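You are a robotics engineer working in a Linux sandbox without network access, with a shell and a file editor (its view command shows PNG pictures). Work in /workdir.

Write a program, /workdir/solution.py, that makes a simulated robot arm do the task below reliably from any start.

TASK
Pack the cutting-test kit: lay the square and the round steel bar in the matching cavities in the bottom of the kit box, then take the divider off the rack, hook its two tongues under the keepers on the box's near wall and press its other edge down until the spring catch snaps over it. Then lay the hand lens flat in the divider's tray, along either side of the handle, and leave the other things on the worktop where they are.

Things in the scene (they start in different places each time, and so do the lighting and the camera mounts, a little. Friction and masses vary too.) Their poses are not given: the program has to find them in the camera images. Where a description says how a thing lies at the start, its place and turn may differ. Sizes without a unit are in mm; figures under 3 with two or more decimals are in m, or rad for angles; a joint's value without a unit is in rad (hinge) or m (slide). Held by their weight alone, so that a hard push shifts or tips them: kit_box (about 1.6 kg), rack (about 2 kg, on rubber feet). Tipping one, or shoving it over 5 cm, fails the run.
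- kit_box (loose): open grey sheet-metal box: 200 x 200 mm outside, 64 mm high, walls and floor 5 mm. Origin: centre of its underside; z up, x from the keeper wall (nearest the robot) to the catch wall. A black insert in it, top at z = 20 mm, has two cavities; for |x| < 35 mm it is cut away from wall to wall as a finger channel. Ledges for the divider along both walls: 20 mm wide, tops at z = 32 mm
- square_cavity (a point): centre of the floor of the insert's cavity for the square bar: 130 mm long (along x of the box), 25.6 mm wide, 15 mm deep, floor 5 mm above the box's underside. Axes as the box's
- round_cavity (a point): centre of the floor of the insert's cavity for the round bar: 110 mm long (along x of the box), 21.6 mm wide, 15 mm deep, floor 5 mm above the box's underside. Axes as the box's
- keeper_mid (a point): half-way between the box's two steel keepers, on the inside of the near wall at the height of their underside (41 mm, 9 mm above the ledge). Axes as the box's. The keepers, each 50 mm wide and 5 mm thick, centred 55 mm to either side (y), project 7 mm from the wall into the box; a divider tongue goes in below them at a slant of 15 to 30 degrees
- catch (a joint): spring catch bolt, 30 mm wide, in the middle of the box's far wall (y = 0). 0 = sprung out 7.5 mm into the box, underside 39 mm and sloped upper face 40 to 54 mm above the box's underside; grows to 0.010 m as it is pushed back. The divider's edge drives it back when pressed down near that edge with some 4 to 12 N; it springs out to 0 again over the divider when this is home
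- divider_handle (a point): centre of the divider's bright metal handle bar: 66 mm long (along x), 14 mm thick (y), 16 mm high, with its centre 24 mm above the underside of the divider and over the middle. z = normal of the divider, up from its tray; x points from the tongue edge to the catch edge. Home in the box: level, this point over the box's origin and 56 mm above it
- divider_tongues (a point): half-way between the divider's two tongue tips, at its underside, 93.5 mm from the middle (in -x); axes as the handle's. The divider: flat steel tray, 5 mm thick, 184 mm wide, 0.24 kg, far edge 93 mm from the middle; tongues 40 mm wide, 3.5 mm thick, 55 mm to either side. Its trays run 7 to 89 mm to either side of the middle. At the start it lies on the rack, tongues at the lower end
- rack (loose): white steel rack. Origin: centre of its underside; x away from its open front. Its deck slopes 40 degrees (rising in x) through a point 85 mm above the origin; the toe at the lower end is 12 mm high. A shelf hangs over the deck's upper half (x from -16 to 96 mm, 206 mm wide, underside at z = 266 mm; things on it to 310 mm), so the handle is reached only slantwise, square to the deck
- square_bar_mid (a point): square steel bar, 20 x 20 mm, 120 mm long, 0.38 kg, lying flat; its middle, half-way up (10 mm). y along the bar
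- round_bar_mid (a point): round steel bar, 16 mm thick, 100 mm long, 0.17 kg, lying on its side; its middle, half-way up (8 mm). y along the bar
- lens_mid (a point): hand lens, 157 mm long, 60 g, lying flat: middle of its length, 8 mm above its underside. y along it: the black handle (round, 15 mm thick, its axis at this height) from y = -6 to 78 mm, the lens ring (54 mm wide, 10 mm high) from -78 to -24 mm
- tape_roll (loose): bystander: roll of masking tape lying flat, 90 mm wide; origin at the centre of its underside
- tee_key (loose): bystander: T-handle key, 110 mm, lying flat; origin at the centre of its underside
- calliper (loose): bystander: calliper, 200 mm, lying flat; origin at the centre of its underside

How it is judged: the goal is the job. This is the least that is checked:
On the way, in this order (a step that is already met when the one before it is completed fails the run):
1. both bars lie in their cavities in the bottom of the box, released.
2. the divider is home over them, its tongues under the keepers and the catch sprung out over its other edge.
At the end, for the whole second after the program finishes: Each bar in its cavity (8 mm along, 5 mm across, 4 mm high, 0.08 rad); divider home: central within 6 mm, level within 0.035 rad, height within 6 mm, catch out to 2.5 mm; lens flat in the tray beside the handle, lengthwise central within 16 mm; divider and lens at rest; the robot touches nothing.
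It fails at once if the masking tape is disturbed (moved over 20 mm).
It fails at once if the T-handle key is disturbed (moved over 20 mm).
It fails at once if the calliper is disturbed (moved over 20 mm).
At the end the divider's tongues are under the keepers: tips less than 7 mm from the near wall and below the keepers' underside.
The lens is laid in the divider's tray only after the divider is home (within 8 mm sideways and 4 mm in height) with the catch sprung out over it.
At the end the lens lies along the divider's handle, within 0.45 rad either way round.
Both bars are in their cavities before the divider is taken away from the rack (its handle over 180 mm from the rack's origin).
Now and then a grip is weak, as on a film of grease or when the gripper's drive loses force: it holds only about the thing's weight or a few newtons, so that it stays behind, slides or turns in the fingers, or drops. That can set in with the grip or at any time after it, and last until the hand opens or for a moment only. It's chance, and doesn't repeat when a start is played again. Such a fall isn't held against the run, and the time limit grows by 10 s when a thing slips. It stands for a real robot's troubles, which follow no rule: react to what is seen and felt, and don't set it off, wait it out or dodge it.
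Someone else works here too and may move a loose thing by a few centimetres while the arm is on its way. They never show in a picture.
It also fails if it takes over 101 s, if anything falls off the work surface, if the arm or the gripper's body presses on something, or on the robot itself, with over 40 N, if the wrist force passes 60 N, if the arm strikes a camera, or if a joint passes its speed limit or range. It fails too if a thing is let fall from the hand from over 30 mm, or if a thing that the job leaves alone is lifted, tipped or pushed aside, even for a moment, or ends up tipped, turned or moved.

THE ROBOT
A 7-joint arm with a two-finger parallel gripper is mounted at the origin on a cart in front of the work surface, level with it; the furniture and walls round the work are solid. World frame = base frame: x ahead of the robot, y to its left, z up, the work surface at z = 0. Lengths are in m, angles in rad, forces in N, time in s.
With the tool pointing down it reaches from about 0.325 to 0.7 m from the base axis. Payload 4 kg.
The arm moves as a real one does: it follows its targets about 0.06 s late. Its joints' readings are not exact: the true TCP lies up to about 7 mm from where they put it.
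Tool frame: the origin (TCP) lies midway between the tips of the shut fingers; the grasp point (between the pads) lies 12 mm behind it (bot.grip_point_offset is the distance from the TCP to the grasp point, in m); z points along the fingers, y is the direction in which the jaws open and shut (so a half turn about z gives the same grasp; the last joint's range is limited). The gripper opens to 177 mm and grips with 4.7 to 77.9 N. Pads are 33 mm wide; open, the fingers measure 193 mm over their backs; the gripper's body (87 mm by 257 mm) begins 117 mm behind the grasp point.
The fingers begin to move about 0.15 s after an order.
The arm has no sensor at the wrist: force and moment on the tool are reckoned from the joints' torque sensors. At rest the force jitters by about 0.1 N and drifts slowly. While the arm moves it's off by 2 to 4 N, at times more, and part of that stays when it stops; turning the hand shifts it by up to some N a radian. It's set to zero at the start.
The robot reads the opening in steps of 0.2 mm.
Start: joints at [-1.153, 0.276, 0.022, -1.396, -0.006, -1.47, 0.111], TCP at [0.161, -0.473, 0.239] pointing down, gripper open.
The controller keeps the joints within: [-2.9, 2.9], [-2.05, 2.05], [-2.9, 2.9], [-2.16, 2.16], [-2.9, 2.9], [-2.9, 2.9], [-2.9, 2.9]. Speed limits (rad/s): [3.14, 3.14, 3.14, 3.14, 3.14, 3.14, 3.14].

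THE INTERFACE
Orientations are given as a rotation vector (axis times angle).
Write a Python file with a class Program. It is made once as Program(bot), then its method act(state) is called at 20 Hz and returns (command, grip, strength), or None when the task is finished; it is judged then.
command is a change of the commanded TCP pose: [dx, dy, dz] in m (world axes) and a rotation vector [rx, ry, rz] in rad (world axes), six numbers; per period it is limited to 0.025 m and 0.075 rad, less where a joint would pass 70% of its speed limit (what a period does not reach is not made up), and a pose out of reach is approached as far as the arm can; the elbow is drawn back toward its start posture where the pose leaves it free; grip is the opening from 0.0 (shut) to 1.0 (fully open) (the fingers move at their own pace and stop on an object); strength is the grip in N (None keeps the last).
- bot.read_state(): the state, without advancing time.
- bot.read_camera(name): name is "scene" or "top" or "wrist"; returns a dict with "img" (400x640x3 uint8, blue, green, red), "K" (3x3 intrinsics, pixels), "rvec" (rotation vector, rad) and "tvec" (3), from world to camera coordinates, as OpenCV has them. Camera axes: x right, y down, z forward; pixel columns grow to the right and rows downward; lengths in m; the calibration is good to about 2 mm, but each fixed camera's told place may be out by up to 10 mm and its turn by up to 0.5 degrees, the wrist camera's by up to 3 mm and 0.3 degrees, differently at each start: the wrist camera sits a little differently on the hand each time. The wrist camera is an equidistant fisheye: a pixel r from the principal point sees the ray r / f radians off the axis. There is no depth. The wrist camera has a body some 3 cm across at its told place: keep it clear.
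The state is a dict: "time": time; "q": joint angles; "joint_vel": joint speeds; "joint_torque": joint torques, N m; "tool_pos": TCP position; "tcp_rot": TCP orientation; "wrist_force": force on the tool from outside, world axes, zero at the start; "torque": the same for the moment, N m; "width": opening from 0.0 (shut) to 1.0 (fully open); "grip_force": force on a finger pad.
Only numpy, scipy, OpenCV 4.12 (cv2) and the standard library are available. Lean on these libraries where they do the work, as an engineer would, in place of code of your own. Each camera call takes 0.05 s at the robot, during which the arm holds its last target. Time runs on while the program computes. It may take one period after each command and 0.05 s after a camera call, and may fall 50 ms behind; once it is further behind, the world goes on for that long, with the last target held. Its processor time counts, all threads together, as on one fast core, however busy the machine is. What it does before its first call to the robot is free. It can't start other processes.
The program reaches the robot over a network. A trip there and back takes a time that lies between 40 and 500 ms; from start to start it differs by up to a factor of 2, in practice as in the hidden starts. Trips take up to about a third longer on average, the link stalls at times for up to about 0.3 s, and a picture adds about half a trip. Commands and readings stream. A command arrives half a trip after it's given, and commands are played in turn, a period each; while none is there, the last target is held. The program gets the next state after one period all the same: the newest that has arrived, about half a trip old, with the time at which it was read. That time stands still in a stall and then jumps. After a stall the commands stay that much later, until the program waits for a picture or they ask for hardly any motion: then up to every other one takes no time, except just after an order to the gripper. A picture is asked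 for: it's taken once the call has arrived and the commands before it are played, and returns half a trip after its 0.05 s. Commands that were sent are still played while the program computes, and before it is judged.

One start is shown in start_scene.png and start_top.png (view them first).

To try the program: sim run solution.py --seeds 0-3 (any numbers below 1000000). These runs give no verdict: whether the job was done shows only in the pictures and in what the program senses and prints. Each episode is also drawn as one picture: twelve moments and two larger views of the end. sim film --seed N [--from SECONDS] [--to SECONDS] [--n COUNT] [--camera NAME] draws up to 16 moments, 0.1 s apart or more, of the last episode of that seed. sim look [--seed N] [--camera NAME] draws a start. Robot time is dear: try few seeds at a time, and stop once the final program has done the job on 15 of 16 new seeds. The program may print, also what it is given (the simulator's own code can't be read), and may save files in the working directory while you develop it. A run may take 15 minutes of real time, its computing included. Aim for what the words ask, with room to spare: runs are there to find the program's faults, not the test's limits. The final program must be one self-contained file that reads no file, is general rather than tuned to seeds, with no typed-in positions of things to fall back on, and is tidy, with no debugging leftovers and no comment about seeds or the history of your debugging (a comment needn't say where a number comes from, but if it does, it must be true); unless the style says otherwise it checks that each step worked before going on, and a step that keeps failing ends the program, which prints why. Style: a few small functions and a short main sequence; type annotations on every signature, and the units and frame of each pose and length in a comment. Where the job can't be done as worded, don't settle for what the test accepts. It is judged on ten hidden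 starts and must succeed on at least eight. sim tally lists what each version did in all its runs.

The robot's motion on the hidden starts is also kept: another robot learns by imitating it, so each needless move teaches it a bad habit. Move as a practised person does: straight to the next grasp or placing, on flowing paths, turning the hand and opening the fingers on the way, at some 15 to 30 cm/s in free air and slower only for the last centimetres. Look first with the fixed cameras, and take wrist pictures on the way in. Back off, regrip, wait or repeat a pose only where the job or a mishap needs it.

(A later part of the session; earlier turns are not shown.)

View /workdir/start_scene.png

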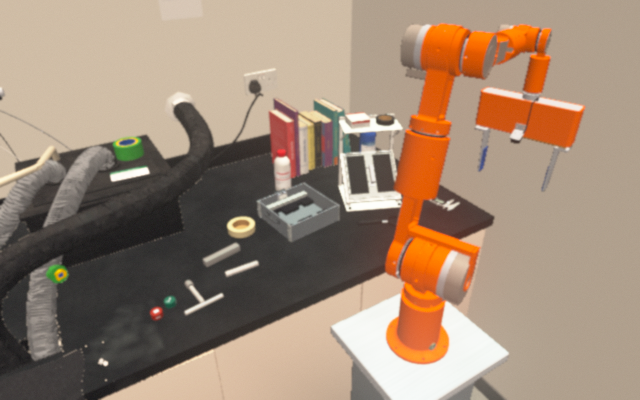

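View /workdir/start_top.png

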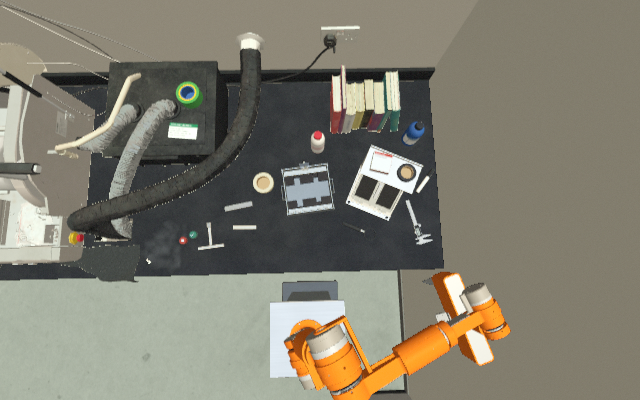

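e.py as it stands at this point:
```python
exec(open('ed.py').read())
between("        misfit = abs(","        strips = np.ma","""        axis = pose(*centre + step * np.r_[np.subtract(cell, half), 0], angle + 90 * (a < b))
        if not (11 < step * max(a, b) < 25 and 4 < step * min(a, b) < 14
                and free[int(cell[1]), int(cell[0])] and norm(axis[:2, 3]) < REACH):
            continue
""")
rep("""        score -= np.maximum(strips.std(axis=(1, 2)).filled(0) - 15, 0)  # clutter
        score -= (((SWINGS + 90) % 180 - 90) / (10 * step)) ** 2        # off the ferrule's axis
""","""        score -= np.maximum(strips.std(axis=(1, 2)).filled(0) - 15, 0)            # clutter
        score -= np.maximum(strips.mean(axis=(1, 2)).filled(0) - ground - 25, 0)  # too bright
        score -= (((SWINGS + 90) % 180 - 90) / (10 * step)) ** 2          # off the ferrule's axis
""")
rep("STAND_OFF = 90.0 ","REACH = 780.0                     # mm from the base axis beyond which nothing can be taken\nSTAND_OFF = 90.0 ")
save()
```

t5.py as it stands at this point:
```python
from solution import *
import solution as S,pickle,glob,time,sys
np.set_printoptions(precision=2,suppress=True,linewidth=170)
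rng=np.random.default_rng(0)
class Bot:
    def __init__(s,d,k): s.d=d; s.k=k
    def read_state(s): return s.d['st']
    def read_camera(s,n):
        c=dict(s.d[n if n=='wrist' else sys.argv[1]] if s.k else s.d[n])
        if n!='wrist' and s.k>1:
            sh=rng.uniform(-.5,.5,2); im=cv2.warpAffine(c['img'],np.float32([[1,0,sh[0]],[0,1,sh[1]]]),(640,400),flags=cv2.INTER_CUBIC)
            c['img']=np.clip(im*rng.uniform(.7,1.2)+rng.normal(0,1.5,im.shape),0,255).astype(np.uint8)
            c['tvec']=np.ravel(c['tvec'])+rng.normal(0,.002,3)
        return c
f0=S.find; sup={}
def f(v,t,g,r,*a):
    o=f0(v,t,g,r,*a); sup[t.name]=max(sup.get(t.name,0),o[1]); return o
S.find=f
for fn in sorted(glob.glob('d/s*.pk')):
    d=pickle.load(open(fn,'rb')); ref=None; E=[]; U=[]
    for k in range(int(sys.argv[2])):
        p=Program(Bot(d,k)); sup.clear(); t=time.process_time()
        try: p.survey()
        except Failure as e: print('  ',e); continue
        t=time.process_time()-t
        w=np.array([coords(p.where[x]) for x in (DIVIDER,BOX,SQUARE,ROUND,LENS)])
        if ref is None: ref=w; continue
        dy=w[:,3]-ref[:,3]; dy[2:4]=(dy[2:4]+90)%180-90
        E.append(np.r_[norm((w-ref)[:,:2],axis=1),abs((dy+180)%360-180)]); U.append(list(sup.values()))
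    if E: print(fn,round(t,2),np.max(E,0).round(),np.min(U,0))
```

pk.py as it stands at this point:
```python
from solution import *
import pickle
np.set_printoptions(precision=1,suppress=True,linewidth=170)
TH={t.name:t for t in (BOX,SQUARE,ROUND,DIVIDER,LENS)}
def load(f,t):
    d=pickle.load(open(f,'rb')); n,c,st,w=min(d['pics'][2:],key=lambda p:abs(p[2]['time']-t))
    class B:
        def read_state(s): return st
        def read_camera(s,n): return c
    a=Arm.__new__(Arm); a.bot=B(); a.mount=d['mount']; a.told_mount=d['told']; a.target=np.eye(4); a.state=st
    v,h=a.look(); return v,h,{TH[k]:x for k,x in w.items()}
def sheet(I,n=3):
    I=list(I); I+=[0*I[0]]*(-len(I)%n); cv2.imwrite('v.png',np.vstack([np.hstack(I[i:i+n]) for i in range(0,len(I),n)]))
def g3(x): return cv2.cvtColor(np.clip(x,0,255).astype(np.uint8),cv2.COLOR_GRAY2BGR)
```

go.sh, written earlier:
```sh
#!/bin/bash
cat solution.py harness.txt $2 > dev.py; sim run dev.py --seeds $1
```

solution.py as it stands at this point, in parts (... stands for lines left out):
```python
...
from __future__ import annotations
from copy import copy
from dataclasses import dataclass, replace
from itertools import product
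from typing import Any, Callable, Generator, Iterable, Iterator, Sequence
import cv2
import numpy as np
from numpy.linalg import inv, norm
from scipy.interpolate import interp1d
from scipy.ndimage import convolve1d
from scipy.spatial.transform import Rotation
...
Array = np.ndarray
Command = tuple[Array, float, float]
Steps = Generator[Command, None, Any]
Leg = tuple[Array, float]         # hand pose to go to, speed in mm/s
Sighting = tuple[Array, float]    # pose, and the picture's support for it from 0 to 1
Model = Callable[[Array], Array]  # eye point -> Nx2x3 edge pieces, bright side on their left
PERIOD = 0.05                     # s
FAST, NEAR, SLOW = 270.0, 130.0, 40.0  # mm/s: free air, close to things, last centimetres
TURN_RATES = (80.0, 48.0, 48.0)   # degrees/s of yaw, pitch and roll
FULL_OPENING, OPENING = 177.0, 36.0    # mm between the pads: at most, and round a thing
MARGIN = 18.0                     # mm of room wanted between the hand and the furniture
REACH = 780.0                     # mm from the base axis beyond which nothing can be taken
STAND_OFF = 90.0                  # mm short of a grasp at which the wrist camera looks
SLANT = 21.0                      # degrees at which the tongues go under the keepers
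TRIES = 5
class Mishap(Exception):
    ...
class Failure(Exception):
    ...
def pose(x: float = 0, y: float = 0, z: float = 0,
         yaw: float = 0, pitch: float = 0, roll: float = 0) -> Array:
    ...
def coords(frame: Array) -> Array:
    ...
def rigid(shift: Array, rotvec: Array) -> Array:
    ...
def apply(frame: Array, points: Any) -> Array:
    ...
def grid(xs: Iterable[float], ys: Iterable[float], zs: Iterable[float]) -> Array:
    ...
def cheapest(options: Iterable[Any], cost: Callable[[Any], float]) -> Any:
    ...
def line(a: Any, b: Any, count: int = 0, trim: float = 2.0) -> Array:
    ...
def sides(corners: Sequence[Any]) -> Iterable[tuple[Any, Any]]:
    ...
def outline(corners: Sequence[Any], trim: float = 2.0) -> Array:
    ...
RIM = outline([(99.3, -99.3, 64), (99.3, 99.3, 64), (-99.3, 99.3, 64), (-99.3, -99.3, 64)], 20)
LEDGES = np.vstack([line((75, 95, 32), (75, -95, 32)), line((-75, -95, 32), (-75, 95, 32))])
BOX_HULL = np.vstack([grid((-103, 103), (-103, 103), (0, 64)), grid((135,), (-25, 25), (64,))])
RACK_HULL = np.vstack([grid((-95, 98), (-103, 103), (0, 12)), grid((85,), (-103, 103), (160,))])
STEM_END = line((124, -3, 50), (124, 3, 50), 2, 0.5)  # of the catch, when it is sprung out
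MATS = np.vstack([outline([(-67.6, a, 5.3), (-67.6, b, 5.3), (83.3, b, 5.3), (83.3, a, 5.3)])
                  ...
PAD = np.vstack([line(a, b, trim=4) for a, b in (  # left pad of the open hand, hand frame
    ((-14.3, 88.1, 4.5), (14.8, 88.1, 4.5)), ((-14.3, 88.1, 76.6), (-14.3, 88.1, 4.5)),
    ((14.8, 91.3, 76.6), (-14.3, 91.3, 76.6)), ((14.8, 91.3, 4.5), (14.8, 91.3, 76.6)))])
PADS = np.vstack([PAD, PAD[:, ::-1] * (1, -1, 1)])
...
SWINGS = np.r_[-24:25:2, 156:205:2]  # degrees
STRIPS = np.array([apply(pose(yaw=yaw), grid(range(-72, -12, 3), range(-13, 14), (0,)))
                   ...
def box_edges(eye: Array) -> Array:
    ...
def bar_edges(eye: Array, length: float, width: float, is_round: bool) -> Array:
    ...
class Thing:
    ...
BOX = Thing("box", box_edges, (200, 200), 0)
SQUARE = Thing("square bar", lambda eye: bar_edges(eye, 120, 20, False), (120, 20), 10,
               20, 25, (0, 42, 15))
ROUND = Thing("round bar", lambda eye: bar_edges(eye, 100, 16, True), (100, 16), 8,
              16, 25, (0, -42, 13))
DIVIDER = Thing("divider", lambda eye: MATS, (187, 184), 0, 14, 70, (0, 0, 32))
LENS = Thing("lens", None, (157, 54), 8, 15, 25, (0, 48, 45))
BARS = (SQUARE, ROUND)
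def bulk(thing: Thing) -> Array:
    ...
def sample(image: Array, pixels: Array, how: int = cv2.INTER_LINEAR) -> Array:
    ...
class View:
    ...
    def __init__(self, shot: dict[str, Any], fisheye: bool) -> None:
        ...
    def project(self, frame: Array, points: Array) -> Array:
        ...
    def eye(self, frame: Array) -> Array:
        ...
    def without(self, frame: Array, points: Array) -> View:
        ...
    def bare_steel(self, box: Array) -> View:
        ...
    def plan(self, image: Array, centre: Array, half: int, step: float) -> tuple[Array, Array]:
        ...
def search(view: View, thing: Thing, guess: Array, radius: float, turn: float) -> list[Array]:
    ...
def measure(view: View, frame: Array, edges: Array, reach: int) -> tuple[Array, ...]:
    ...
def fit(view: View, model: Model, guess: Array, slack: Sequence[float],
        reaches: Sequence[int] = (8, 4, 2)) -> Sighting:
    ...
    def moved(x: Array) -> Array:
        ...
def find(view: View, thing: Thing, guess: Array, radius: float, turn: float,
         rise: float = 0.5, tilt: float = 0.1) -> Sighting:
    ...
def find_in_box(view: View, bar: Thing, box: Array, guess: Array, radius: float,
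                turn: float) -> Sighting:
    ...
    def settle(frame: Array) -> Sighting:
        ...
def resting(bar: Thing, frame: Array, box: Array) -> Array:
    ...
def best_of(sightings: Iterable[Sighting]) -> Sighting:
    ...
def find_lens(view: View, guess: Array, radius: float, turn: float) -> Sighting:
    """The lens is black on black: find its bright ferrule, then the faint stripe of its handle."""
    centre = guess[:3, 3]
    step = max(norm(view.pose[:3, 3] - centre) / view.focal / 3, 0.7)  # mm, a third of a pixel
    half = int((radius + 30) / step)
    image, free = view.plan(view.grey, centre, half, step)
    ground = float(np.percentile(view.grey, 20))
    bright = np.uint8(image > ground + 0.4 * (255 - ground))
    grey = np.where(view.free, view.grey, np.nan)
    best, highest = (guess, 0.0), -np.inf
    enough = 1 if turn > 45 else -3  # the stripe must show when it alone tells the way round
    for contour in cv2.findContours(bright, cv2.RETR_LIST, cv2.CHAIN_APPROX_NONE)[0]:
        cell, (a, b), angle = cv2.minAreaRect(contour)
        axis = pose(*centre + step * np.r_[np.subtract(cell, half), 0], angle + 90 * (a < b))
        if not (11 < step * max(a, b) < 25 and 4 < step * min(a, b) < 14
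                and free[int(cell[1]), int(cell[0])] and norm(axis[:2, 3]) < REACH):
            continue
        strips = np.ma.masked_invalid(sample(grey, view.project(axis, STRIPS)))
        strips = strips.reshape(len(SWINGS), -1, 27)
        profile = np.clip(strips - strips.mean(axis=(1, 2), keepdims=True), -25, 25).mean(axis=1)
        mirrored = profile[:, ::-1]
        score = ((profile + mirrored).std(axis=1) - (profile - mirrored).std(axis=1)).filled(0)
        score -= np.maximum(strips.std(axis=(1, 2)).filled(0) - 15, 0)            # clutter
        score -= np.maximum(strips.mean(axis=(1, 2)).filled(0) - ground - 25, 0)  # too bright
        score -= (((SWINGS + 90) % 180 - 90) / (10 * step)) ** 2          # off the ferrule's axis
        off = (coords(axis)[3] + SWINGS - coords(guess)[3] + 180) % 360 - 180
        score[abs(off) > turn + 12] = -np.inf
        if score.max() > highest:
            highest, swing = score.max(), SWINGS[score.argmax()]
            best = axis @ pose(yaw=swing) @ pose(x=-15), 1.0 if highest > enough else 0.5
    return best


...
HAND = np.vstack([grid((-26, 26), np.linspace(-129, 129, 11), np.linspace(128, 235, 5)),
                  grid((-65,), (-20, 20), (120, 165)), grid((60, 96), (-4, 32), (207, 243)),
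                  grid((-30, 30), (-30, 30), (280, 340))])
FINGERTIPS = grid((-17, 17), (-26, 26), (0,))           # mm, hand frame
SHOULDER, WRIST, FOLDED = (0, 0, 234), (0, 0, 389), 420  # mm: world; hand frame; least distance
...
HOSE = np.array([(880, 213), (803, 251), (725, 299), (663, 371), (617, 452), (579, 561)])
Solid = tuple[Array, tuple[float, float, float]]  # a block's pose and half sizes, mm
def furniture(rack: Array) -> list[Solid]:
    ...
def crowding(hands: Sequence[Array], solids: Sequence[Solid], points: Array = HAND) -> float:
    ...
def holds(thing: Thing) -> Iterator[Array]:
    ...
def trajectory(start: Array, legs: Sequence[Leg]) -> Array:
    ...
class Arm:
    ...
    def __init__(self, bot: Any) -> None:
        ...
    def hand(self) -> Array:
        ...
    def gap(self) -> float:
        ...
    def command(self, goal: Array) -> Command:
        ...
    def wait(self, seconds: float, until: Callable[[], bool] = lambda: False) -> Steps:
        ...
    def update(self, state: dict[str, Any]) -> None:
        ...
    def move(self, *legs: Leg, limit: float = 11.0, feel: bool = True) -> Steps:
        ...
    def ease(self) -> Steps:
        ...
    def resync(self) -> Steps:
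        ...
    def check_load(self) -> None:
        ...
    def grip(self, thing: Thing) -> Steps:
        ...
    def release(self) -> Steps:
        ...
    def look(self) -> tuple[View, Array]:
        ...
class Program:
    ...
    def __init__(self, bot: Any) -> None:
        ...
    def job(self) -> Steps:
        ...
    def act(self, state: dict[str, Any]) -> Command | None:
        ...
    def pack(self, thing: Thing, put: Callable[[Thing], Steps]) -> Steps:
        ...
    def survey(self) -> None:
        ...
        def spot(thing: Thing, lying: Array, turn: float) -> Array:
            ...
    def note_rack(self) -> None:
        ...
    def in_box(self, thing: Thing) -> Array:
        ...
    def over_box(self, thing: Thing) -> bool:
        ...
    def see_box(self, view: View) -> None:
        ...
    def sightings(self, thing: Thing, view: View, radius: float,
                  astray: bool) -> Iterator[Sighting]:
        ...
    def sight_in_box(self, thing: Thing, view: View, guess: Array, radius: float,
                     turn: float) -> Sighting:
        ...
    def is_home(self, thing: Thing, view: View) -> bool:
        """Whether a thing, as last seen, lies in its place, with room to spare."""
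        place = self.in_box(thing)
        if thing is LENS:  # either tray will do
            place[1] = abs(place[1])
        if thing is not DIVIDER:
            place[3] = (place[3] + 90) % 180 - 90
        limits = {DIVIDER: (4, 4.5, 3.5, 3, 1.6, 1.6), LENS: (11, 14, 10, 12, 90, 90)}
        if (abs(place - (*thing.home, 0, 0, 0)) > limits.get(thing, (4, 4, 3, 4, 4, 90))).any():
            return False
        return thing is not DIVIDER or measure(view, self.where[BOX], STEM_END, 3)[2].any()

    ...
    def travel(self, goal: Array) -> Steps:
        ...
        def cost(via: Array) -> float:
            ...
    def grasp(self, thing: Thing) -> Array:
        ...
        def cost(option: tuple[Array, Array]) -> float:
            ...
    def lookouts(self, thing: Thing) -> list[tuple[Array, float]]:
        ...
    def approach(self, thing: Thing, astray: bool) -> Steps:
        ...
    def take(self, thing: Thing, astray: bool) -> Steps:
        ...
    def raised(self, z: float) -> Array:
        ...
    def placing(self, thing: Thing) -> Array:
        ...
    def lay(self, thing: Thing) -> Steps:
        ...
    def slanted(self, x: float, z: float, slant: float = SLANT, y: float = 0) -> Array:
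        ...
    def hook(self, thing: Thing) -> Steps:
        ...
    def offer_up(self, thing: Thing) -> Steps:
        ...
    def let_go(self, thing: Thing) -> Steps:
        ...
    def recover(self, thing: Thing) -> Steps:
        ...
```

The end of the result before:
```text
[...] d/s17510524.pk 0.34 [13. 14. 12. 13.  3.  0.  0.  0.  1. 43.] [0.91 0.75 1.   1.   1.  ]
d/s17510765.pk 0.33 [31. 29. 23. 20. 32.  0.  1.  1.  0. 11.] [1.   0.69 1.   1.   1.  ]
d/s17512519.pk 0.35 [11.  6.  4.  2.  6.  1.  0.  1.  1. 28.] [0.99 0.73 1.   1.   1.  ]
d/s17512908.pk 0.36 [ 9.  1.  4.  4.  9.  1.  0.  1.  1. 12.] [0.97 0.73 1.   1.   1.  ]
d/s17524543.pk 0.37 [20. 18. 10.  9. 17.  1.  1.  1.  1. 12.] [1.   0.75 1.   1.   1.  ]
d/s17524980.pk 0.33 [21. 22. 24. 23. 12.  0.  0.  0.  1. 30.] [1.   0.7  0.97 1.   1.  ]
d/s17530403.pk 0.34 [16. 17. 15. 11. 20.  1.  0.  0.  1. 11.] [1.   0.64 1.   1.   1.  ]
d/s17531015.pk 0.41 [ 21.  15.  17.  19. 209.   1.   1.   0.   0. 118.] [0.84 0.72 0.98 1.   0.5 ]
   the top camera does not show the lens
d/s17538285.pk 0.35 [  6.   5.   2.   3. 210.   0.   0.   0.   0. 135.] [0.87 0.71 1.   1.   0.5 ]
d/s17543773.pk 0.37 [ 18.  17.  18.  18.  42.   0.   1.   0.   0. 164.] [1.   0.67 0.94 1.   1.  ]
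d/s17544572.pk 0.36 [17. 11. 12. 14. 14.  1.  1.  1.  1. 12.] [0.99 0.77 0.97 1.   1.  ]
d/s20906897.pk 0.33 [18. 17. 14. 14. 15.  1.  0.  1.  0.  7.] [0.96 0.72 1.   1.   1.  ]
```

```bash
cd /workdir && cp solution.py prev.py && cat > e.py <<'EOF'
exec(open('ed.py').read())
rep("""    ground = float(np.percentile(view.grey, 20))
    bright = np.uint8(image > ground + 0.4 * (255 - ground))
""","""    ground, white = np.percentile(view.grey, (20, 99.8))
    bright = np.uint8(image > ground + 0.37 * (white - ground))
""")
rep("""        if not (11 < step * max(a, b) < 25 and 4 < step * min(a, b) < 14
                and free""","""        width, length = step * np.sort((a, b))  # mm
        if not (4 < width < 14 and max(11, width + 2) < length < 25
                and free""")
rep("""        score -= (((SWINGS + 90) % 180 - 90) / (10 * step)) ** 2          # off the ferrule's axis
""","""        score -= (((SWINGS + 90) % 180 - 90) / (10 * step)) ** 2                  # askew
""")
save()
EOF
python3 e.py; sed 's/        if score.max() > highest:/        if radius>100: CAND.append((coords(axis)[:2],score.max(),step*np.sort((a,b)),strips.std(axis=(1,2)).filled(0)[score.argmax()],strips.mean(axis=(1,2)).filled(0)[score.argmax()]-ground,strips.mask.mean(axis=(1,2))[score.argmax()]))\n&/' solution.py > sd.py; echo "CAND=[]" >> sd.py; python3 t6.py top 12 | head -14; python3 t5.py top 8
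cat > t7.py <<'EOF'
# all recorded wrist pictures in which the lens should show
from pk import *
import glob,prev
for f in sorted(glob.glob('d/r*.pk')):
    d=pickle.load(open(f,'rb'))
    if 'mount' not in d: continue
    for n,c,st,w in d['pics'][2:]:
        if 'lens' not in w: continue
        v,h,W=load(f,st['time'])
        if norm(W[LENS][:2,3]-h[:2,3])>60 or st['width']*177<25: continue
        a=find_lens(v,W[LENS],70,24); b=prev.find_lens(v,W[LENS],70,24)
        print(f,round(st['time'],1),(coords(a[0])-coords(W[LENS]))[[0,1,3]],(coords(a[0])-coords(b[0]))[[0,1,3]],a[1],b[1],np.percentile(v.grey,(20,99.8)))
EOF
python3 t7.py
```

```text
180 140
[[ 370.82 -288.26    0.95    5.99   14.42    2.25  -17.15    0.  ]
 [ 377.39 -284.81    5.84    7.5    14.94    3.84  -13.09    0.  ]
 [ 428.26 -204.09    8.84    8.97   16.61    6.31   -9.62    0.  ]
 [ 489.62 -142.12   12.64   10.47   18.94    8.14   -4.37    0.  ]
 [ 497.89 -139.62   15.7    11.67   19.56    8.74   -2.98    0.  ]]
[[ 212.39 -406.01    1.99    5.88   13.24   22.05   33.07    0.  ]
 [ 200.   -405.88    1.27    5.88   20.59   22.67   34.06    0.  ]
 [ 264.71 -405.88    0.56    5.88   17.65    8.09   -4.8     0.  ]
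 [ 211.23  -53.96    0.31    8.48   12.72   10.27   26.74    0.  ]
 [ 534.28 -306.94    0.27    7.41   11.65    3.68   -5.33    0.26]
 [ 236.67 -406.74   -0.07    4.41   23.54   25.04   21.88    0.  ]
 [ 236.3  -407.74   -0.3     4.41   19.1    22.96   33.44    0.  ]
 [ 210.72  -47.72   -1.25    9.93   23.1     9.98   27.92    0.  ]
d/s17208340.pk 0.51 [5. 5. 6. 5. 5. 0. 0. 0. 0. 1.] [1.   0.92 1.   1.   1.  ]
d/s17209002.pk 0.31 [6. 7. 7. 7. 7. 0. 0. 0. 0. 3.] [0.96 0.95 1.   1.   1.  ]
d/s17510524.pk 0.31 [7. 7. 7. 7. 7. 0. 0. 0. 0. 1.] [1.   0.91 1.   1.   1.  ]
d/s17510765.pk 0.3 [5. 5. 5. 5. 5. 0. 0. 0. 0. 2.] [0.99 0.98 1.   1.   1.  ]
d/s17512519.pk 0.3 [5. 6. 6. 6. 5. 0. 0. 0. 0. 2.] [0.88 0.99 1.   1.   1.  ]
d/s17512908.pk 0.27 [  3.   3.   3.   3.  32.   0.   0.   0.   0. 164.] [1. 1. 1. 1. 1.]
d/s17524543.pk 0.28 [5. 5. 5. 5. 5. 0. 0. 0. 0. 2.] [0.99 0.98 1.   1.   1.  ]
d/s17524980.pk 0.29 [5. 4. 4. 4. 5. 0. 0. 0. 0. 2.] [1.   0.98 1.   1.   1.  ]
d/s17530403.pk 0.28 [6. 6. 6. 6. 6. 0. 0. 0. 0. 2.] [1.   0.93 1.   1.   1.  ]
d/s17531015.pk 0.27 [6. 7. 7. 7. 6. 0. 0. 0. 0. 1.] [0.99 0.97 1.   1.   1.  ]
d/s17538247.pk 0.3 [7. 7. 7. 7. 6. 0. 0. 0. 0. 0.] [0.9  0.99 1.   1.   1.  ]
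d/s17538285.pk 0.29 [6. 6. 5. 5. 6. 0. 0. 0. 0. 2.] [1.   0.98 1.   1.   1.  ]
d/s17543773.pk 0.29 [5. 6. 6. 5. 5. 0. 0. 0. 0. 1.] [0.99 0.98 1.   1.   1.  ]
d/s17544572.pk 0.54 [4. 3. 4. 3. 3. 0. 0. 0. 0. 2.] [0.96 0.98 1.   1.   1.  ]
d/s20906897.pk 0.53 [6. 6. 6. 6. 7. 0. 0. 0. 0. 2.] [1.   0.91 1.   1.   1.  ]
d/r184086_51.pk 30.9 [2.4 2.7 1.9] [ 0.2 -0.  -0.3] 1.0 1.0 [ 42. 253.]
d/r186347_28.pk 29.5 [ 12.4 -10.3  -2. ] [ 0.4  0.2 -1.4] 1.0 1.0 [ 44. 253.]
d/r195268_50.pk 29.9 [-2.4  0.7  0.1] [-0.  -0.2  0. ] 1.0 1.0 [ 39. 248.]
d/r195268_50.pk 35.6 [-0.6 -0.1  0.2] [-0.  0.  0.] 1.0 1.0 [ 43. 252.]
d/r195302_51.pk 30.5 [6.7 9.  2. ] [-0.  0.  0.] 1.0 1.0 [ 41. 245.]
d/r195302_51.pk 36.6 [-1.8 -0.5  0.3] [-0.2 -0.   0. ] 1.0 1.0 [ 46. 252.]
d/r195312_57.pk 31.9 [ 4.8 -5.2  1.9] [-0.2  0.1  0.6] 1.0 1.0 [ 38. 245.]
d/r195312_57.pk 37.6 [-0.7 -0.6 -0.2] [-0.  0.  0.] 1.0 1.0 [ 45. 254.]
d/r195541_52.pk 33.2 [-4.2 -0.9  3.3] [0. 0. 0.] 1.0 1.0 [ 44. 242.]
d/r195541_52.pk 39.2 [-1.4 -0.1 -0. ] [-0.   0.3 -1.1] 1.0 1.0 [ 47. 247.]
d/r197900_87.pk 36.1 [7.7 9.8 1.5] [ 0.  -0.1  0. ] 1.0 1.0 [ 47. 249.]
d/r197900_87.pk 42.8 [10.1  4.9 -5.7] [0. 0. 0.] 0.5 0.5 [ 47. 252.]
d/r197900_87.pk 43.8 [-0.3 -0.9  3. ] [ 0.2 -0.1  0. ] 1.0 1.0 [ 47. 252.]
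d/r198014_82.pk 36.9 [ 8.4 15.7 -0. ] [-0.4  0.   0. ] 1.0 1.0 [ 52. 248.]
d/r198014_82.pk 43.9 [ 10.8   8.6 -21. ] [0. 0. 0.] 0.5 0.5 [ 47. 251.]
d/r198014_82.pk 44.9 [-0.3 -2.4  8. ] [0. 0. 0.] 1.0 1.0 [ 47. 252.]
d/r201274_70.pk 37.5 [14.2  5.5 -2. ] [0. 0. 0.] 1.0 1.0 [ 50. 250.]
d/r201274_70.pk 42.5 [ 0.8 13.4  5.9] [ 0.  -1.   3.4] 0.5 0.5 [ 51. 252.]
d/r201502_72.pk 37.1 [12.  -8.7 -0.7] [ 0. -0.  0.] 1.0 1.0 [ 38. 240.]
d/r201502_72.pk 40.9 [13.9 24.3  3.4] [ 0.2 -0.1 -0.6] 1.0 1.0 [ 38. 240.]
d/r201502_72.pk 41.7 [ 0.2 -0.  -0.3] [ 0.3 -0.1 -1. ] 1.0 1.0 [ 38. 239.]
d/r201502_72.pk 48.2 [-1.  -0.9  1.5] [0. 0. 0.] 1.0 1.0 [ 45. 252.]
d/r201594_77.pk 38.1 [-22.9   1.7  29.8] [ 0.1  0.1 -0.6] 1.0 1.0 [ 45. 252.]
d/r201594_77.pk 39.1 [-0.4 -0.1  1.3] [-0.2 -0.   0.6] 1.0 1.0 [ 45. 253.]
d/r201594_77.pk 42.8 [ 9.3 15.1 -0.6] [-0.1 -0.   0.7] 1.0 1.0 [ 45. 253.]
d/r201594_77.pk 49.4 [-1.3 -0.5  0.8] [0.4 0.  0. ] 1.0 1.0 [ 48. 248.]
d/r204586_66.pk 38.3 [17.8 -6.3 -0.8] [-0.  -0.1  0. ] 1.0 1.0 [ 39. 243.]
d/r204586_66.pk 44.1 [-1.2  2.1 -0.2] [ 0.1 -0.  -0.2] 1.0 1.0 [ 45. 251.]
d/r204866_67.pk 38.4 [0. 0. 0.] [0. 0. 0.] 0.0 0.0 [ 44. 247.]
d/r204866_67.pk 39.2 [0. 0. 0.] [0. 0. 0.] 0.0 0.0 [ 42. 244.]
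d/r204866_67.pk 41.2 [-0.2  0.1  0.4] [ 0.1  0.1 -0.3] 1.0 1.0 [ 75. 255.]
d/r204866_67.pk 44.9 [-1.   1.1 -0.3] [0. 0. 0.] 1.0 1.0 [ 75. 255.]
d/r204866_67.pk 51.8 [-1.6 -0.4  1.1] [-0.1 -0.1  0.5] 1.0 1.0 [ 48. 252.]
```

```bash
cd /workdir && sed 's/        score\[abs(off) > turn + 12\] = -np.inf/        CAND.append((coords(axis)[:2],score[abs(off)<40].max(initial=-99),score[abs(off)>140].max(initial=-99)))\n&/' solution.py > sd.py; echo "CAND=[]" >> sd.py
cat > t7.py <<'EOF'
from pk import *
import glob,sd
for f in sorted(glob.glob('d/r*.pk')):
    d=pickle.load(open(f,'rb'))
    if 'mount' not in d: continue
    for n,c,st,w in d['pics'][2:]:
        if 'lens' not in w: continue
        v,h,W=load(f,st['time'])
        if norm(W[LENS][:2,3]-h[:2,3])>60 or st['width']*177<25: continue
        sd.CAND.clear(); a=sd.find_lens(v,W[LENS],70,24)
        print(f,round(st['time'],1),round(W[LENS][2,3]),[np.array(c[1:]) for c in sd.CAND])
EOF
python3 t7.py
```

```text
d/r184086_51.pk 30.9 8 [array([10.7, -0. ])]
d/r186347_28.pk 29.5 8 [array([ 8.5, -0.2])]
d/r195268_50.pk 29.9 8 [array([12.5, -0.2])]
d/r195268_50.pk 35.6 44 [array([ 11.1, -15.3])]
d/r195302_51.pk 30.5 8 [array([12.3, -0.1])]
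d/r195302_51.pk 36.6 44 [array([ 11.4, -10.9])]
d/r195312_57.pk 31.9 8 [array([11.7,  0.4]), array([ -5.8, -99. ])]
d/r195312_57.pk 37.6 44 [array([ 13. , -18.9])]
d/r195541_52.pk 33.2 8 [array([10. ,  0.1])]
d/r195541_52.pk 39.2 45 [array([  6.2, -11.5]), array([-99., -99.])]
d/r197900_87.pk 36.1 8 [array([11.5,  0.3])]
d/r197900_87.pk 42.8 103 [array([-11.2, -54.7])]
d/r197900_87.pk 43.8 44 [array([  8.5, -20.1])]
d/r198014_82.pk 36.9 8 [array([ 6.5, -0.5])]
d/r198014_82.pk 43.9 103 [array([ -8.6, -69.4])]
d/r198014_82.pk 44.9 43 [array([  5.3, -29.1])]
d/r201274_70.pk 37.5 8 [array([12.3, -0. ])]
d/r201274_70.pk 42.5 60 [array([ -4.7, -16.8])]
d/r201502_72.pk 37.1 8 [array([10.9, -1.1])]
d/r201502_72.pk 40.9 7 [array([10.8,  0.6])]
d/r201502_72.pk 41.7 7 [array([10.6,  0.8])]
d/r201502_72.pk 48.2 44 [array([  9.6, -16.2])]
d/r201594_77.pk 38.1 8 [array([11.9,  0.1])]
d/r201594_77.pk 39.1 6 [array([10.7,  0.4])]
d/r201594_77.pk 42.8 6 [array([9.5, 0.1])]
d/r201594_77.pk 49.4 44 [array([  7.5, -20.1]), array([-99., -99.])]
d/r204586_66.pk 38.3 8 [array([13.1,  0.1])]
d/r204586_66.pk 44.1 44 [array([ 11.5, -13.6])]
d/r204866_67.pk 38.4 8 [array([-99., -99.])]
d/r204866_67.pk 39.2 8 [array([-99., -99.])]
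d/r204866_67.pk 41.2 7 [array([21.5, -0.1])]
d/r204866_67.pk 44.9 7 [array([18.2, -0.1])]
d/r204866_67.pk 51.8 44 [array([  8.3, -13.1])]
```

```bash
cd /workdir && cat > e.py <<'EOF'
exec(open('ed.py').read())
rep("        score[abs(off) > turn + 12] = -np.inf\n","        score -= 4 * (abs(off) > turn + 12)                                       # unexpected\n")
save()
EOF
python3 e.py; sed -n '/^def find_lens/,/^# ----/p' solution.py; python3 t5.py top 3 | cut -c1-90; sim run solution.py --seeds 101,104-106 2>&1 | tail -50
```

```text
def find_lens(view: View, guess: Array, radius: float, turn: float) -> Sighting:
    """The lens is black on black: find its bright ferrule, then the faint stripe of its handle."""
    centre = guess[:3, 3]
    step = max(norm(view.pose[:3, 3] - centre) / view.focal / 3, 0.7)  # mm, a third of a pixel
    half = int((radius + 30) / step)
    image, free = view.plan(view.grey, centre, half, step)
    ground, white = np.percentile(view.grey, (20, 99.8))
    bright = np.uint8(image > ground + 0.37 * (white - ground))
    grey = np.where(view.free, view.grey, np.nan)
    best, highest = (guess, 0.0), -np.inf
    enough = 1 if turn > 45 else -3  # the stripe must show when it alone tells the way round
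    for contour in cv2.findContours(bright, cv2.RETR_LIST, cv2.CHAIN_APPROX_NONE)[0]:
        cell, (a, b), angle = cv2.minAreaRect(contour)
        axis = pose(*centre + step * np.r_[np.subtract(cell, half), 0], angle + 90 * (a < b))
        width, length = step * np.sort((a, b))  # mm
        if not (4 < width < 14 and max(11, width + 2) < length < 25
                and free[int(cell[1]), int(cell[0])] and norm(axis[:2, 3]) < REACH):
            continue
        strips = np.ma.masked_invalid(sample(grey, view.project(axis, STRIPS)))
        strips = strips.reshape(len(SWINGS), -1, 27)
        profile = np.clip(strips - strips.mean(axis=(1, 2), keepdims=True), -25, 25).mean(axis=1)
        mirrored = profile[:, ::-1]
        score = ((profile + mirrored).std(axis=1) - (profile - mirrored).std(axis=1)).filled(0)
        score -= np.maximum(strips.std(axis=(1, 2)).filled(0) - 15, 0)            # clutter
        score -= np.maximum(strips.mean(axis=(1, 2)).filled(0) - ground - 25, 0)  # too bright
        score -= (((SWINGS + 90) % 180 - 90) / (10 * step)) ** 2                  # askew
        off = (coords(axis)[3] + SWINGS - coords(guess)[3] + 180) % 360 - 180
        score -= 4 * (abs(off) > turn + 12)                                       # unexpected
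        if score.max() > highest:
            highest, swing = score.max(), SWINGS[score.argmax()]
            best = axis @ pose(yaw=swing) @ pose(x=-15), 1.0 if highest > enough else 0.5
    return best


# ---------------------------------------------------------------- paths
d/s17208340.pk 0.55 [2. 2. 1. 1. 2. 0. 0. 0. 0. 1.] [1.   0.93 1.   1.   1.  ]
d/s17209002.pk 0.3 [5. 5. 5. 5. 5. 0. 0. 0. 0. 1.] [0.91 0.95 1.   1.   1.  ]
d/s17510524.pk 0.28 [3. 2. 2. 2. 3. 0. 0. 0. 0. 0.] [1.   0.91 1.   1.   1.  ]
d/s17510765.pk 0.31 [5. 5. 6. 5. 5. 0. 0. 0. 0. 0.] [0.99 0.97 1.   1.   1.  ]
d/s17512519.pk 0.32 [4. 4. 4. 4. 4. 0. 0. 0. 0. 1.] [0.94 0.99 1.   1.   1.  ]
d/s17512908.pk 0.36 [1. 1. 2. 2. 2. 0. 0. 0. 0. 1.] [1. 1. 1. 1. 1.]
d/s17524543.pk 0.29 [3. 2. 1. 2. 3. 0. 0. 0. 0. 0.] [0.99 0.99 1.   1.   1.  ]
d/s17524980.pk 0.27 [4. 3. 3. 3. 3. 0. 0. 0. 0. 2.] [1.   0.98 1.   1.   1.  ]
d/s17530403.pk 0.27 [1. 1. 0. 0. 0. 0. 0. 0. 0. 2.] [1.   0.91 1.   1.   1.  ]
d/s17531015.pk 0.29 [6. 6. 7. 7. 5. 0. 0. 0. 0. 0.] [1.   0.97 1.   1.   1.  ]
d/s17538247.pk 0.32 [6. 6. 6. 6. 6. 0. 0. 0. 0. 0.] [0.9  0.99 1.   1.   1.  ]
d/s17538285.pk 0.27 [1. 1. 1. 1. 1. 0. 0. 0. 0. 0.] [1.   0.98 1.   1.   1.  ]
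d/s17543773.pk 0.29 [7. 7. 7. 7. 7. 0. 0. 0. 0. 1.] [1.   0.98 1.   1.   1.  ]
d/s17544572.pk 0.36 [3. 3. 3. 3. 4. 0. 0. 0. 0. 0.] [0.96 0.99 1.   1.   1.  ]
d/s20906897.pk 0.28 [3. 4. 4. 4. 5. 0. 0. 0. 0. 2.] [1.   0.95 1.   1.   1.  ]
seed 101: ran (44.2 s, 0.05 s of it while the program computed)
  peaks (forces smoothed over 0.04 s; joint_speed as a share of its limit): {'wrist_N': 18.62, 'joint_speed': 0.33}
  printed:
    At 23.0 s the divider is not in the fingers.
    The kit is packed.
seed 104: ran (45.73 s, 0.17 s of it while the program computed)
  peaks (forces smoothed over 0.04 s; joint_speed as a share of its limit): {'wrist_N': 24.79, 'joint_speed': 0.47}
  printed:
    At 6.8 s the square bar is not in the fingers.
    At 15.4 s the square bar does not lie in its place.
    The kit is packed.
seed 105: ran (40.63 s, 0.22 s of it while the program computed)
  peaks (forces smoothed over 0.04 s; joint_speed as a share of its limit): {'wrist_N': 21.64, 'joint_speed': 0.65}; upsets: ['square_bar was moved 29 mm at 3.6 s']
  printed:
    The kit is packed.
seed 106: ran (44.27 s, 0.05 s of it while the program computed)
  peaks (forces smoothed over 0.04 s; joint_speed as a share of its limit): {'wrist_N': 22.6, 'joint_speed': 0.36}
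  printed:
    At 6.8 s the square bar is not in the fingers.
    The kit is packed.
seed 101 drawn, picture: /workdir/pics/film_48_101.png
seed 104 drawn, picture: /workdir/pics/film_48_104.png
seed 105 drawn, picture: /workdir/pics/film_48_105.png
seed 106 drawn, picture: /workdir/pics/film_48_106.png
4 run
```

View /workdir/pics/film_48_104.png

```bash
cd /workdir && sim film --seed 104 --from 12.5 --to 18 --n 12 --camera wrist
```

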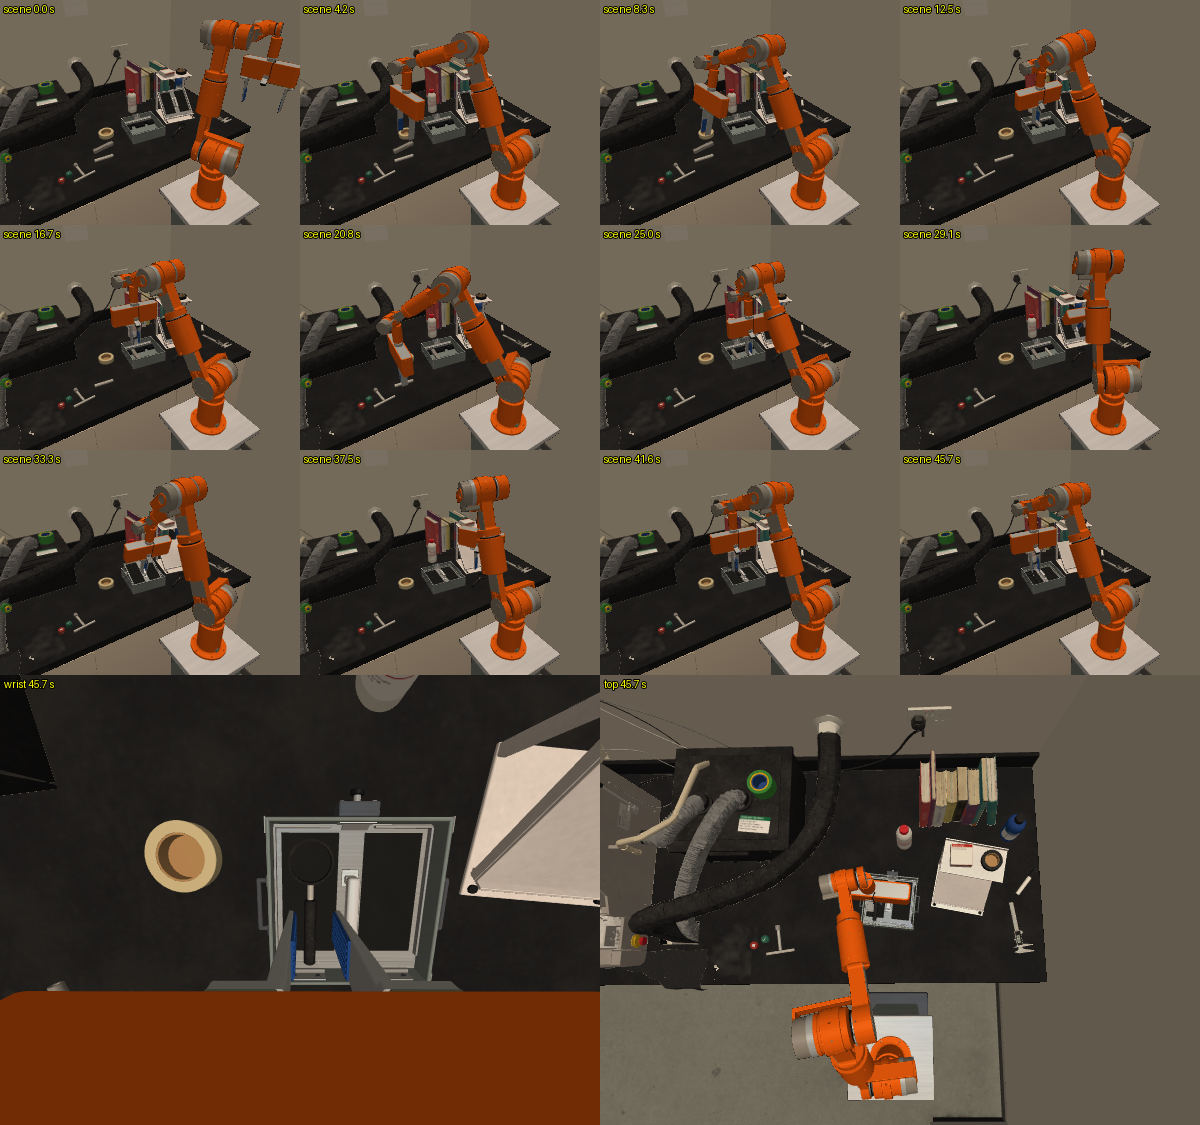

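```text
picture: /workdir/pics/part_1_104.png
```

View /workdir/pics/part_1_104.png

```bash
cd /workdir && ./go.sh 104 2>&1 | head -30
```

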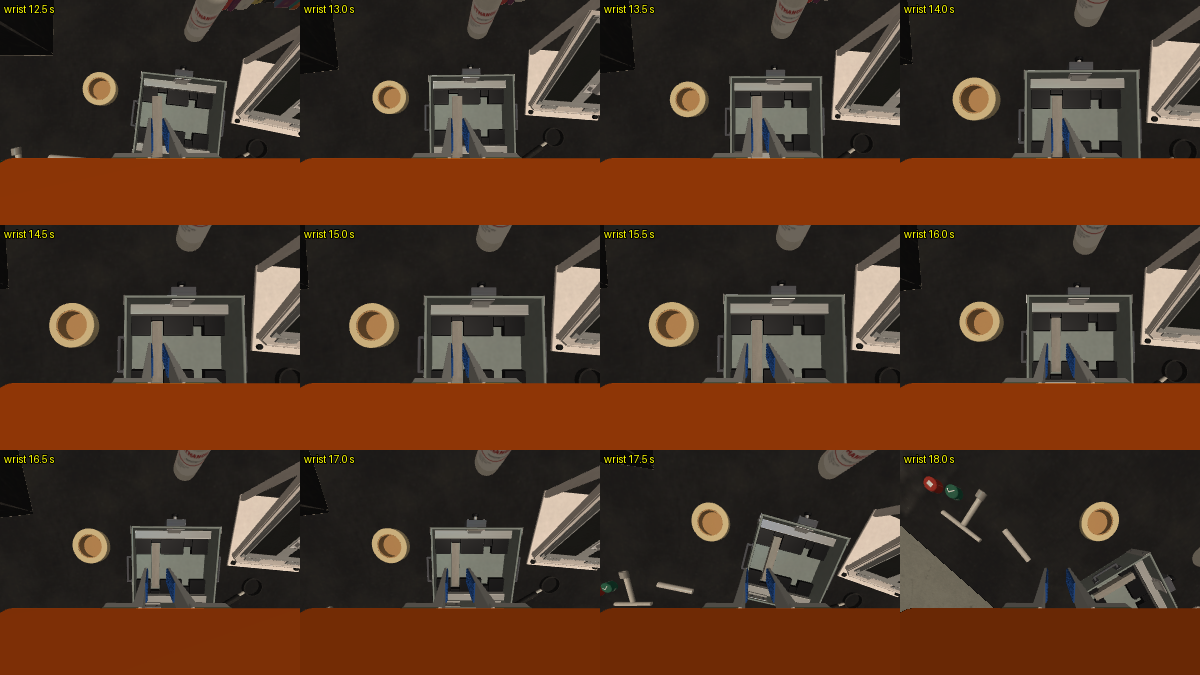

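```text
seed 104: ran (44.63 s, 0.38 s of it while the program computed)
  peaks (forces smoothed over 0.04 s; joint_speed as a share of its limit): {'wrist_N': 25.63, 'joint_speed': 0.47}
  printed:
        4.6 square bar [550.7 274.4   9.8  99.4  -0.   -0. ] moved [13.2  3.7 -0.2 -0.2 -0.  -0. ] 1.0
        8.9 box        [585.6   4.5  -0.4  -6.    0.1  -0. ] moved [15.1  2.7 -0.4  0.3  0.1 -0. ] 0.99
       11.0 square bar in box [-0.3 41.8 14.9  0.1 -0.  -0. ] 0.95
       11.0 box        [584.9   4.4  -0.6  -6.    0.1  -0.1] moved [-0.7 -0.1 -0.2  0.   0.1 -0.1] 0.98
       13.2 round bar  [466.7 304.7   7.7  85.3  -0.   -0. ] moved [12.3  4.3  0.4  0.4 -0.  -0. ] 1.0
       17.5 box        [585.6   3.7  -1.   -5.9   0.    0.1] moved [ 0.6 -0.7 -0.3  0.1  0.   0.1] 0.99
       19.7 round bar  in box [ -0.9 -42.1  12.9   0.1   0.   -0. ] 0.93
       19.7 box        [584.9   3.9  -1.   -5.9   0.1   0.1] moved [-0.6  0.2 -0.1 -0.1  0.1  0.1] 0.98
       21.7 divider    [ 644.8 -276.1   85.5  -11.    40.    -0. ] moved [15.1 -2.7  0.5  0.2  0.  -0. ] 0.98
    At 24.3 s the divider is not in the fingers.
       25.6 divider    [ 644.8 -276.1   85.3  -11.    40.4   -0.4] moved [-0.  -0.  -0.1  0.   0.3 -0.4] 0.97
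       29.9 divider    [582.  -57.1 124.1  -6.1  21.1  -0. ] moved [-0.9  0.2 -0.1  0.1 -0.  -0.1] 0.97
       29.9 box        [586.2   4.1  -1.1  -5.7   0.    0.1] moved [ 1.3  0.2 -0.   0.2  0.   0.1] 0.95
       35.0 divider    [586.6   2.9  30.6  -6.    0.4   0. ] moved [ 0.4  0.  -0.2 -0.   1.  -0. ] 0.97
       35.0 box        [585.2   4.2  -1.4  -5.9   0.1   0. ] moved [-1.   0.1 -0.3 -0.2  0.1  0. ] 0.97
       36.7 lens       [ 476.8 -183.3    6.6  -60.3   -0.     0. ] moved [15.5 -0.1  0.   0.8  0.   0. ] 1.0
       40.6 box        [585.4   4.9  -1.5  -6.    0.1   0. ] moved [ 0.2  0.7 -0.1 -0.   0.1  0. ] 0.97
       42.5 lens       [589.   53.3  43.5  -5.7  -0.    0. ] moved [-1.3  0.7  0.   0.2  0.   0. ] 1.0
       42.5 box        [585.    4.7  -1.3  -5.9   0.1  -0. ] moved [-0.4 -0.2  0.1  0.   0.1 -0. ] 0.97
    The kit is packed.
    /workdir/d/r216577_71.pk
seed 104 drawn, picture: /workdir/pics/film_49_104.png
1 run
```

```bash
cd /workdir && cat > e.py <<'EOF'
exec(open('ed.py').read())
rep("""        limits = {DIVIDER: (4, 4.5, 3.5, 3, 1.6, 1.6), LENS: (11, 14, 10, 12, 90, 90)}
        if (abs(place - (*thing.home, 0, 0, 0)) > limits.get(thing, (4, 4, 3, 4, 4, 90))).any():
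            return False
""","""        limits = {SQUARE: (5.5, 4, 3, 4, 4, 90), ROUND: (5.5, 4, 3, 4, 4, 90),  # mm and degrees
                  DIVIDER: (4, 4.5, 3.5, 3, 1.6, 1.6), LENS: (11, 14, 10, 12, 90, 90)}
        if (abs(place - (*thing.home, 0, 0, 0)) > limits[thing]).any():
            return False
""")
save()
EOF
python3 e.py; awk 'length>100{print FILENAME":"FNR": "length}' solution.py; sim run solution.py --seeds 200-203 2>&1 | tail -50
```

```text
seed 200: ran (39.21 s, 0.23 s of it while the program computed)
  peaks (forces smoothed over 0.04 s; joint_speed as a share of its limit): {'wrist_N': 18.79, 'joint_speed': 0.41}
  printed:
    The kit is packed.
seed 201: ran (38.17 s, 0.05 s of it while the program computed)
  peaks (forces smoothed over 0.04 s; joint_speed as a share of its limit): {'wrist_N': 24.53, 'joint_speed': 0.33}
  printed:
    The kit is packed.
seed 202: ran (39.56 s, 0.07 s of it while the program computed)
  peaks (forces smoothed over 0.04 s; joint_speed as a share of its limit): {'wrist_N': 23.65, 'joint_speed': 0.43}
  printed:
    The kit is packed.
seed 203: ran (41.17 s, 0.18 s of it while the program computed)
  peaks (forces smoothed over 0.04 s; joint_speed as a share of its limit): {'wrist_N': 24.46, 'joint_speed': 0.58}; upsets: ['square_bar was moved 23 mm at 3.4 s']
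  printed:
    At 29.8 s the box is not to be seen.
    The kit is packed.
seed 200 drawn, picture: /workdir/pics/film_53_200.png
seed 201 drawn, picture: /workdir/pics/film_53_201.png
seed 202 drawn, picture: /workdir/pics/film_53_202.png
seed 203 drawn, picture: /workdir/pics/film_53_203.png
4 run
```

```bash
cd /workdir && cat > ends.py <<'EOF'
import sys,cv2,numpy as np
I=[]
for f in sys.argv[1:]:
    im=cv2.imread(f); a=im[760:1010,200:520]; b=im[830:980,780:1030]
    t=np.hstack([cv2.resize(a,(512,400)),cv2.resize(b,(400,240),interpolation=cv2.INTER_CUBIC).repeat(1,0)[:400].copy() if 0 else cv2.copyMakeBorder(cv2.resize(b,(300,180)),0,220,0,0,0)])
    cv2.putText(t,f[-7:-4],(520,300),0,1,(255,255,255),2); I.append(t)
I+=[0*I[0]]*(len(I)%2); cv2.imwrite('v.png',np.vstack([np.hstack(I[i:i+2]) for i in range(0,len(I),2)]))
EOF
python3 ends.py pics/film_53_20*.png; sim film --seed 203 --from 26 --to 33 --n 12 --camera wrist
```

View /workdir/v.png

```text
picture: /workdir/pics/part_2_203.png
```

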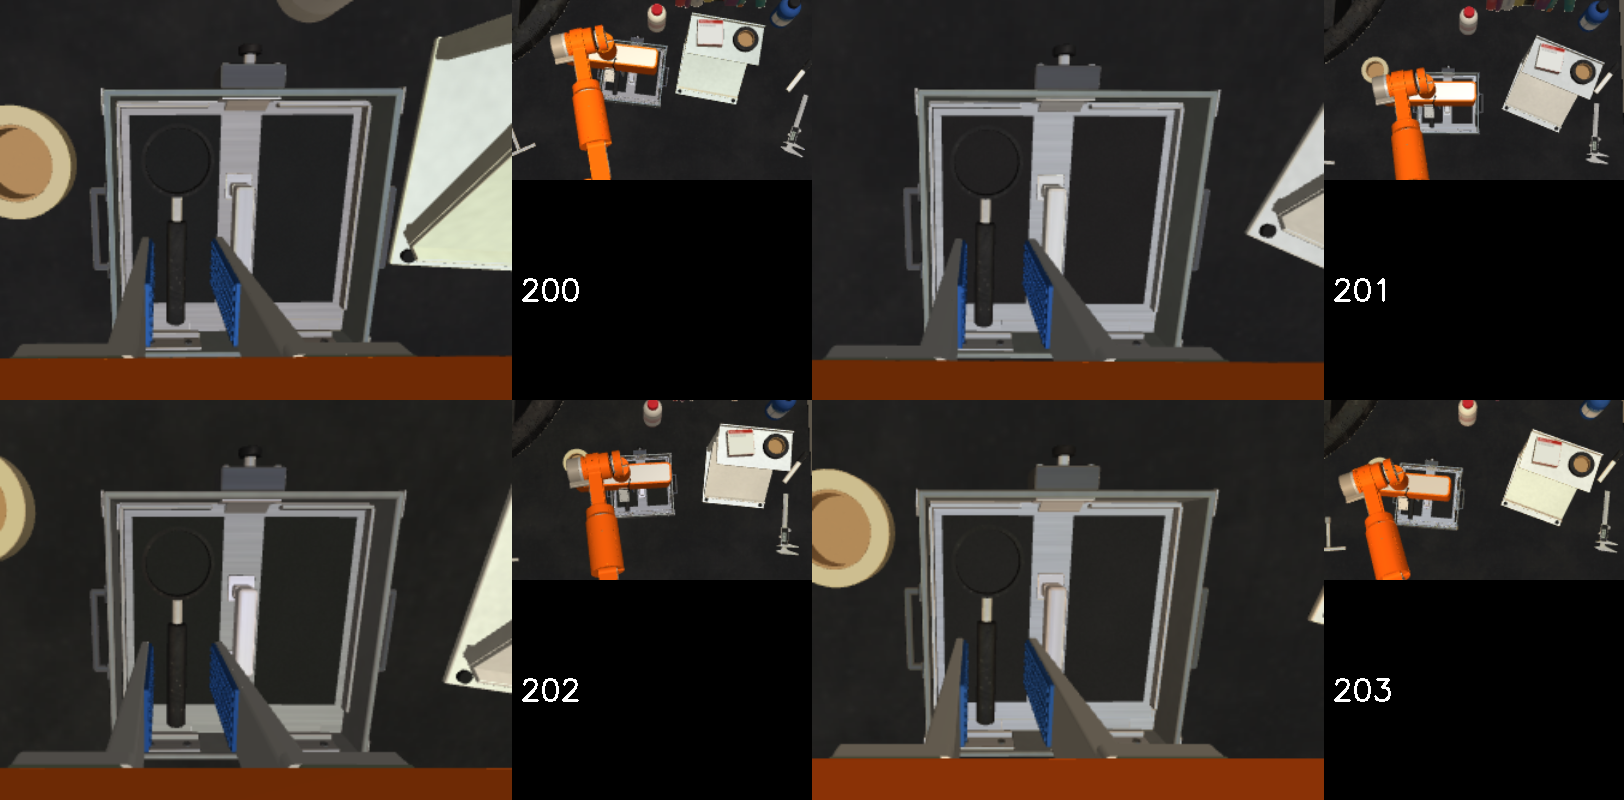

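```bash
cd /workdir && ./go.sh 203 2>&1 | head -30
```

```text
seed 203: ran (45.84 s, 0.33 s of it while the program computed)
  peaks (forces smoothed over 0.04 s; joint_speed as a share of its limit): {'wrist_N': 21.6, 'joint_speed': 0.58}; upsets: ['square_bar was moved 23 mm at 3.6 s']
  printed:
        4.5 square bar [482.7 322.2  10.6 103.7  -0.    0. ] moved [-6.8  8.5  0.1  0.  -0.   0. ] 1.0
        8.7 box        [555.3  70.2  -0.9  -4.2   0.1  -0. ] moved [  6.6 -10.   -1.4   0.1   0.1  -0. ] 0.99
       10.8 square bar in box [ 1.1 42.4 15.2 -0.1  0.   0. ] 0.95
       10.8 box        [554.5  70.   -0.9  -4.2   0.1  -0. ] moved [-0.8 -0.3  0.  -0.   0.1 -0. ] 0.97
       13.1 round bar  [552.1 275.5   7.7  99.1   0.   -0. ] moved [  6.  -12.2   0.6   0.3   0.   -0. ] 1.0
       17.2 box        [555.5  69.3   0.1  -4.1   0.2   0.1] moved [ 1.  -0.6  0.9  0.1  0.2  0.1] 0.98
       19.2 round bar  in box [  2.1 -41.8  13.2  -0.    0.    0. ] 0.97
       19.2 box        [554.8  69.1  -0.   -4.1   0.2   0.1] moved [-0.7 -0.2 -0.1 -0.1  0.2  0.1] 0.98
       21.4 divider    [ 590.5 -295.7   86.   -19.6   40.    -0. ] moved [  6.8 -13.9   1.    0.1   0.   -0. ] 0.98
       25.3 divider    [552.4   9.3 124.5  -4.3  21.5   0.2] moved [-1.3  0.1 -0.6 -0.   0.4 -0. ] 0.97
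       25.3 box        [556.1  69.8  -0.2  -3.9   0.    0.1] moved [ 1.3  0.7 -0.2  0.2  0.   0.1] 0.95
       30.3 divider    [556.5  69.1  30.4  -4.2   0.4   0.2] moved [ 0.4  0.1 -0.5 -0.1  1.1  0.1] 0.97
       30.3 box        [556.6  69.7  -1.2  -4.2   0.1   0. ] moved [ 0.6 -0.1 -1.  -0.3  0.1  0. ] 0.59
       30.3 box        [556.6  69.7  -1.2  -4.2   0.1   0. ] moved [ 0.6 -0.1 -1.  -0.3  0.1  0. ] 0.59
    At 30.3 s the box is not to be seen.
       31.5 box        [555.5  70.2  -0.5  -4.1   0.1   0. ] moved [-0.5  0.4 -0.4 -0.2  0.1  0. ] 0.96
       31.5 divider    [557.4  69.6  30.3  -4.2   0.5   0.2] moved [ 0.9  0.5 -0.1  0.   0.1 -0. ] 0.97
       33.4 lens       [ 377.6 -223.7    7.5  -99.5   -0.     0. ] moved [  8.5 -12.7   0.    0.    0.    0. ] 1.0
    At 35.8 s the lens is not in the fingers.
       37.1 lens       [558.9 118.1  44.5  -4.1   0.1   0. ] moved [0. 0. 0. 0. 0. 0.] 0.0
       37.1 lens       [ 376.  -218.7    7.5  -99.5   -0.     0. ] moved [-1.6  5.   0.   0.   0.   0. ] 1.0
       41.9 box        [555.1  70.8  -1.1  -4.2   0.1   0.1] moved [-0.4  0.5 -0.6 -0.1  0.1  0.1] 0.97
       43.8 lens       [557.7 118.   43.9  -3.2  -0.    0. ] moved [-0.8 -0.5  0.   1.   0.   0. ] 1.0
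       43.8 box        [554.8  70.4  -1.2  -4.2   0.1   0. ] moved [-0.3 -0.4 -0.  -0.   0.1  0. ] 0.97
    The kit is packed.
    /workdir/d/r219863_43.pk
seed 203 drawn, picture: /workdir/pics/film_54_203.png
```

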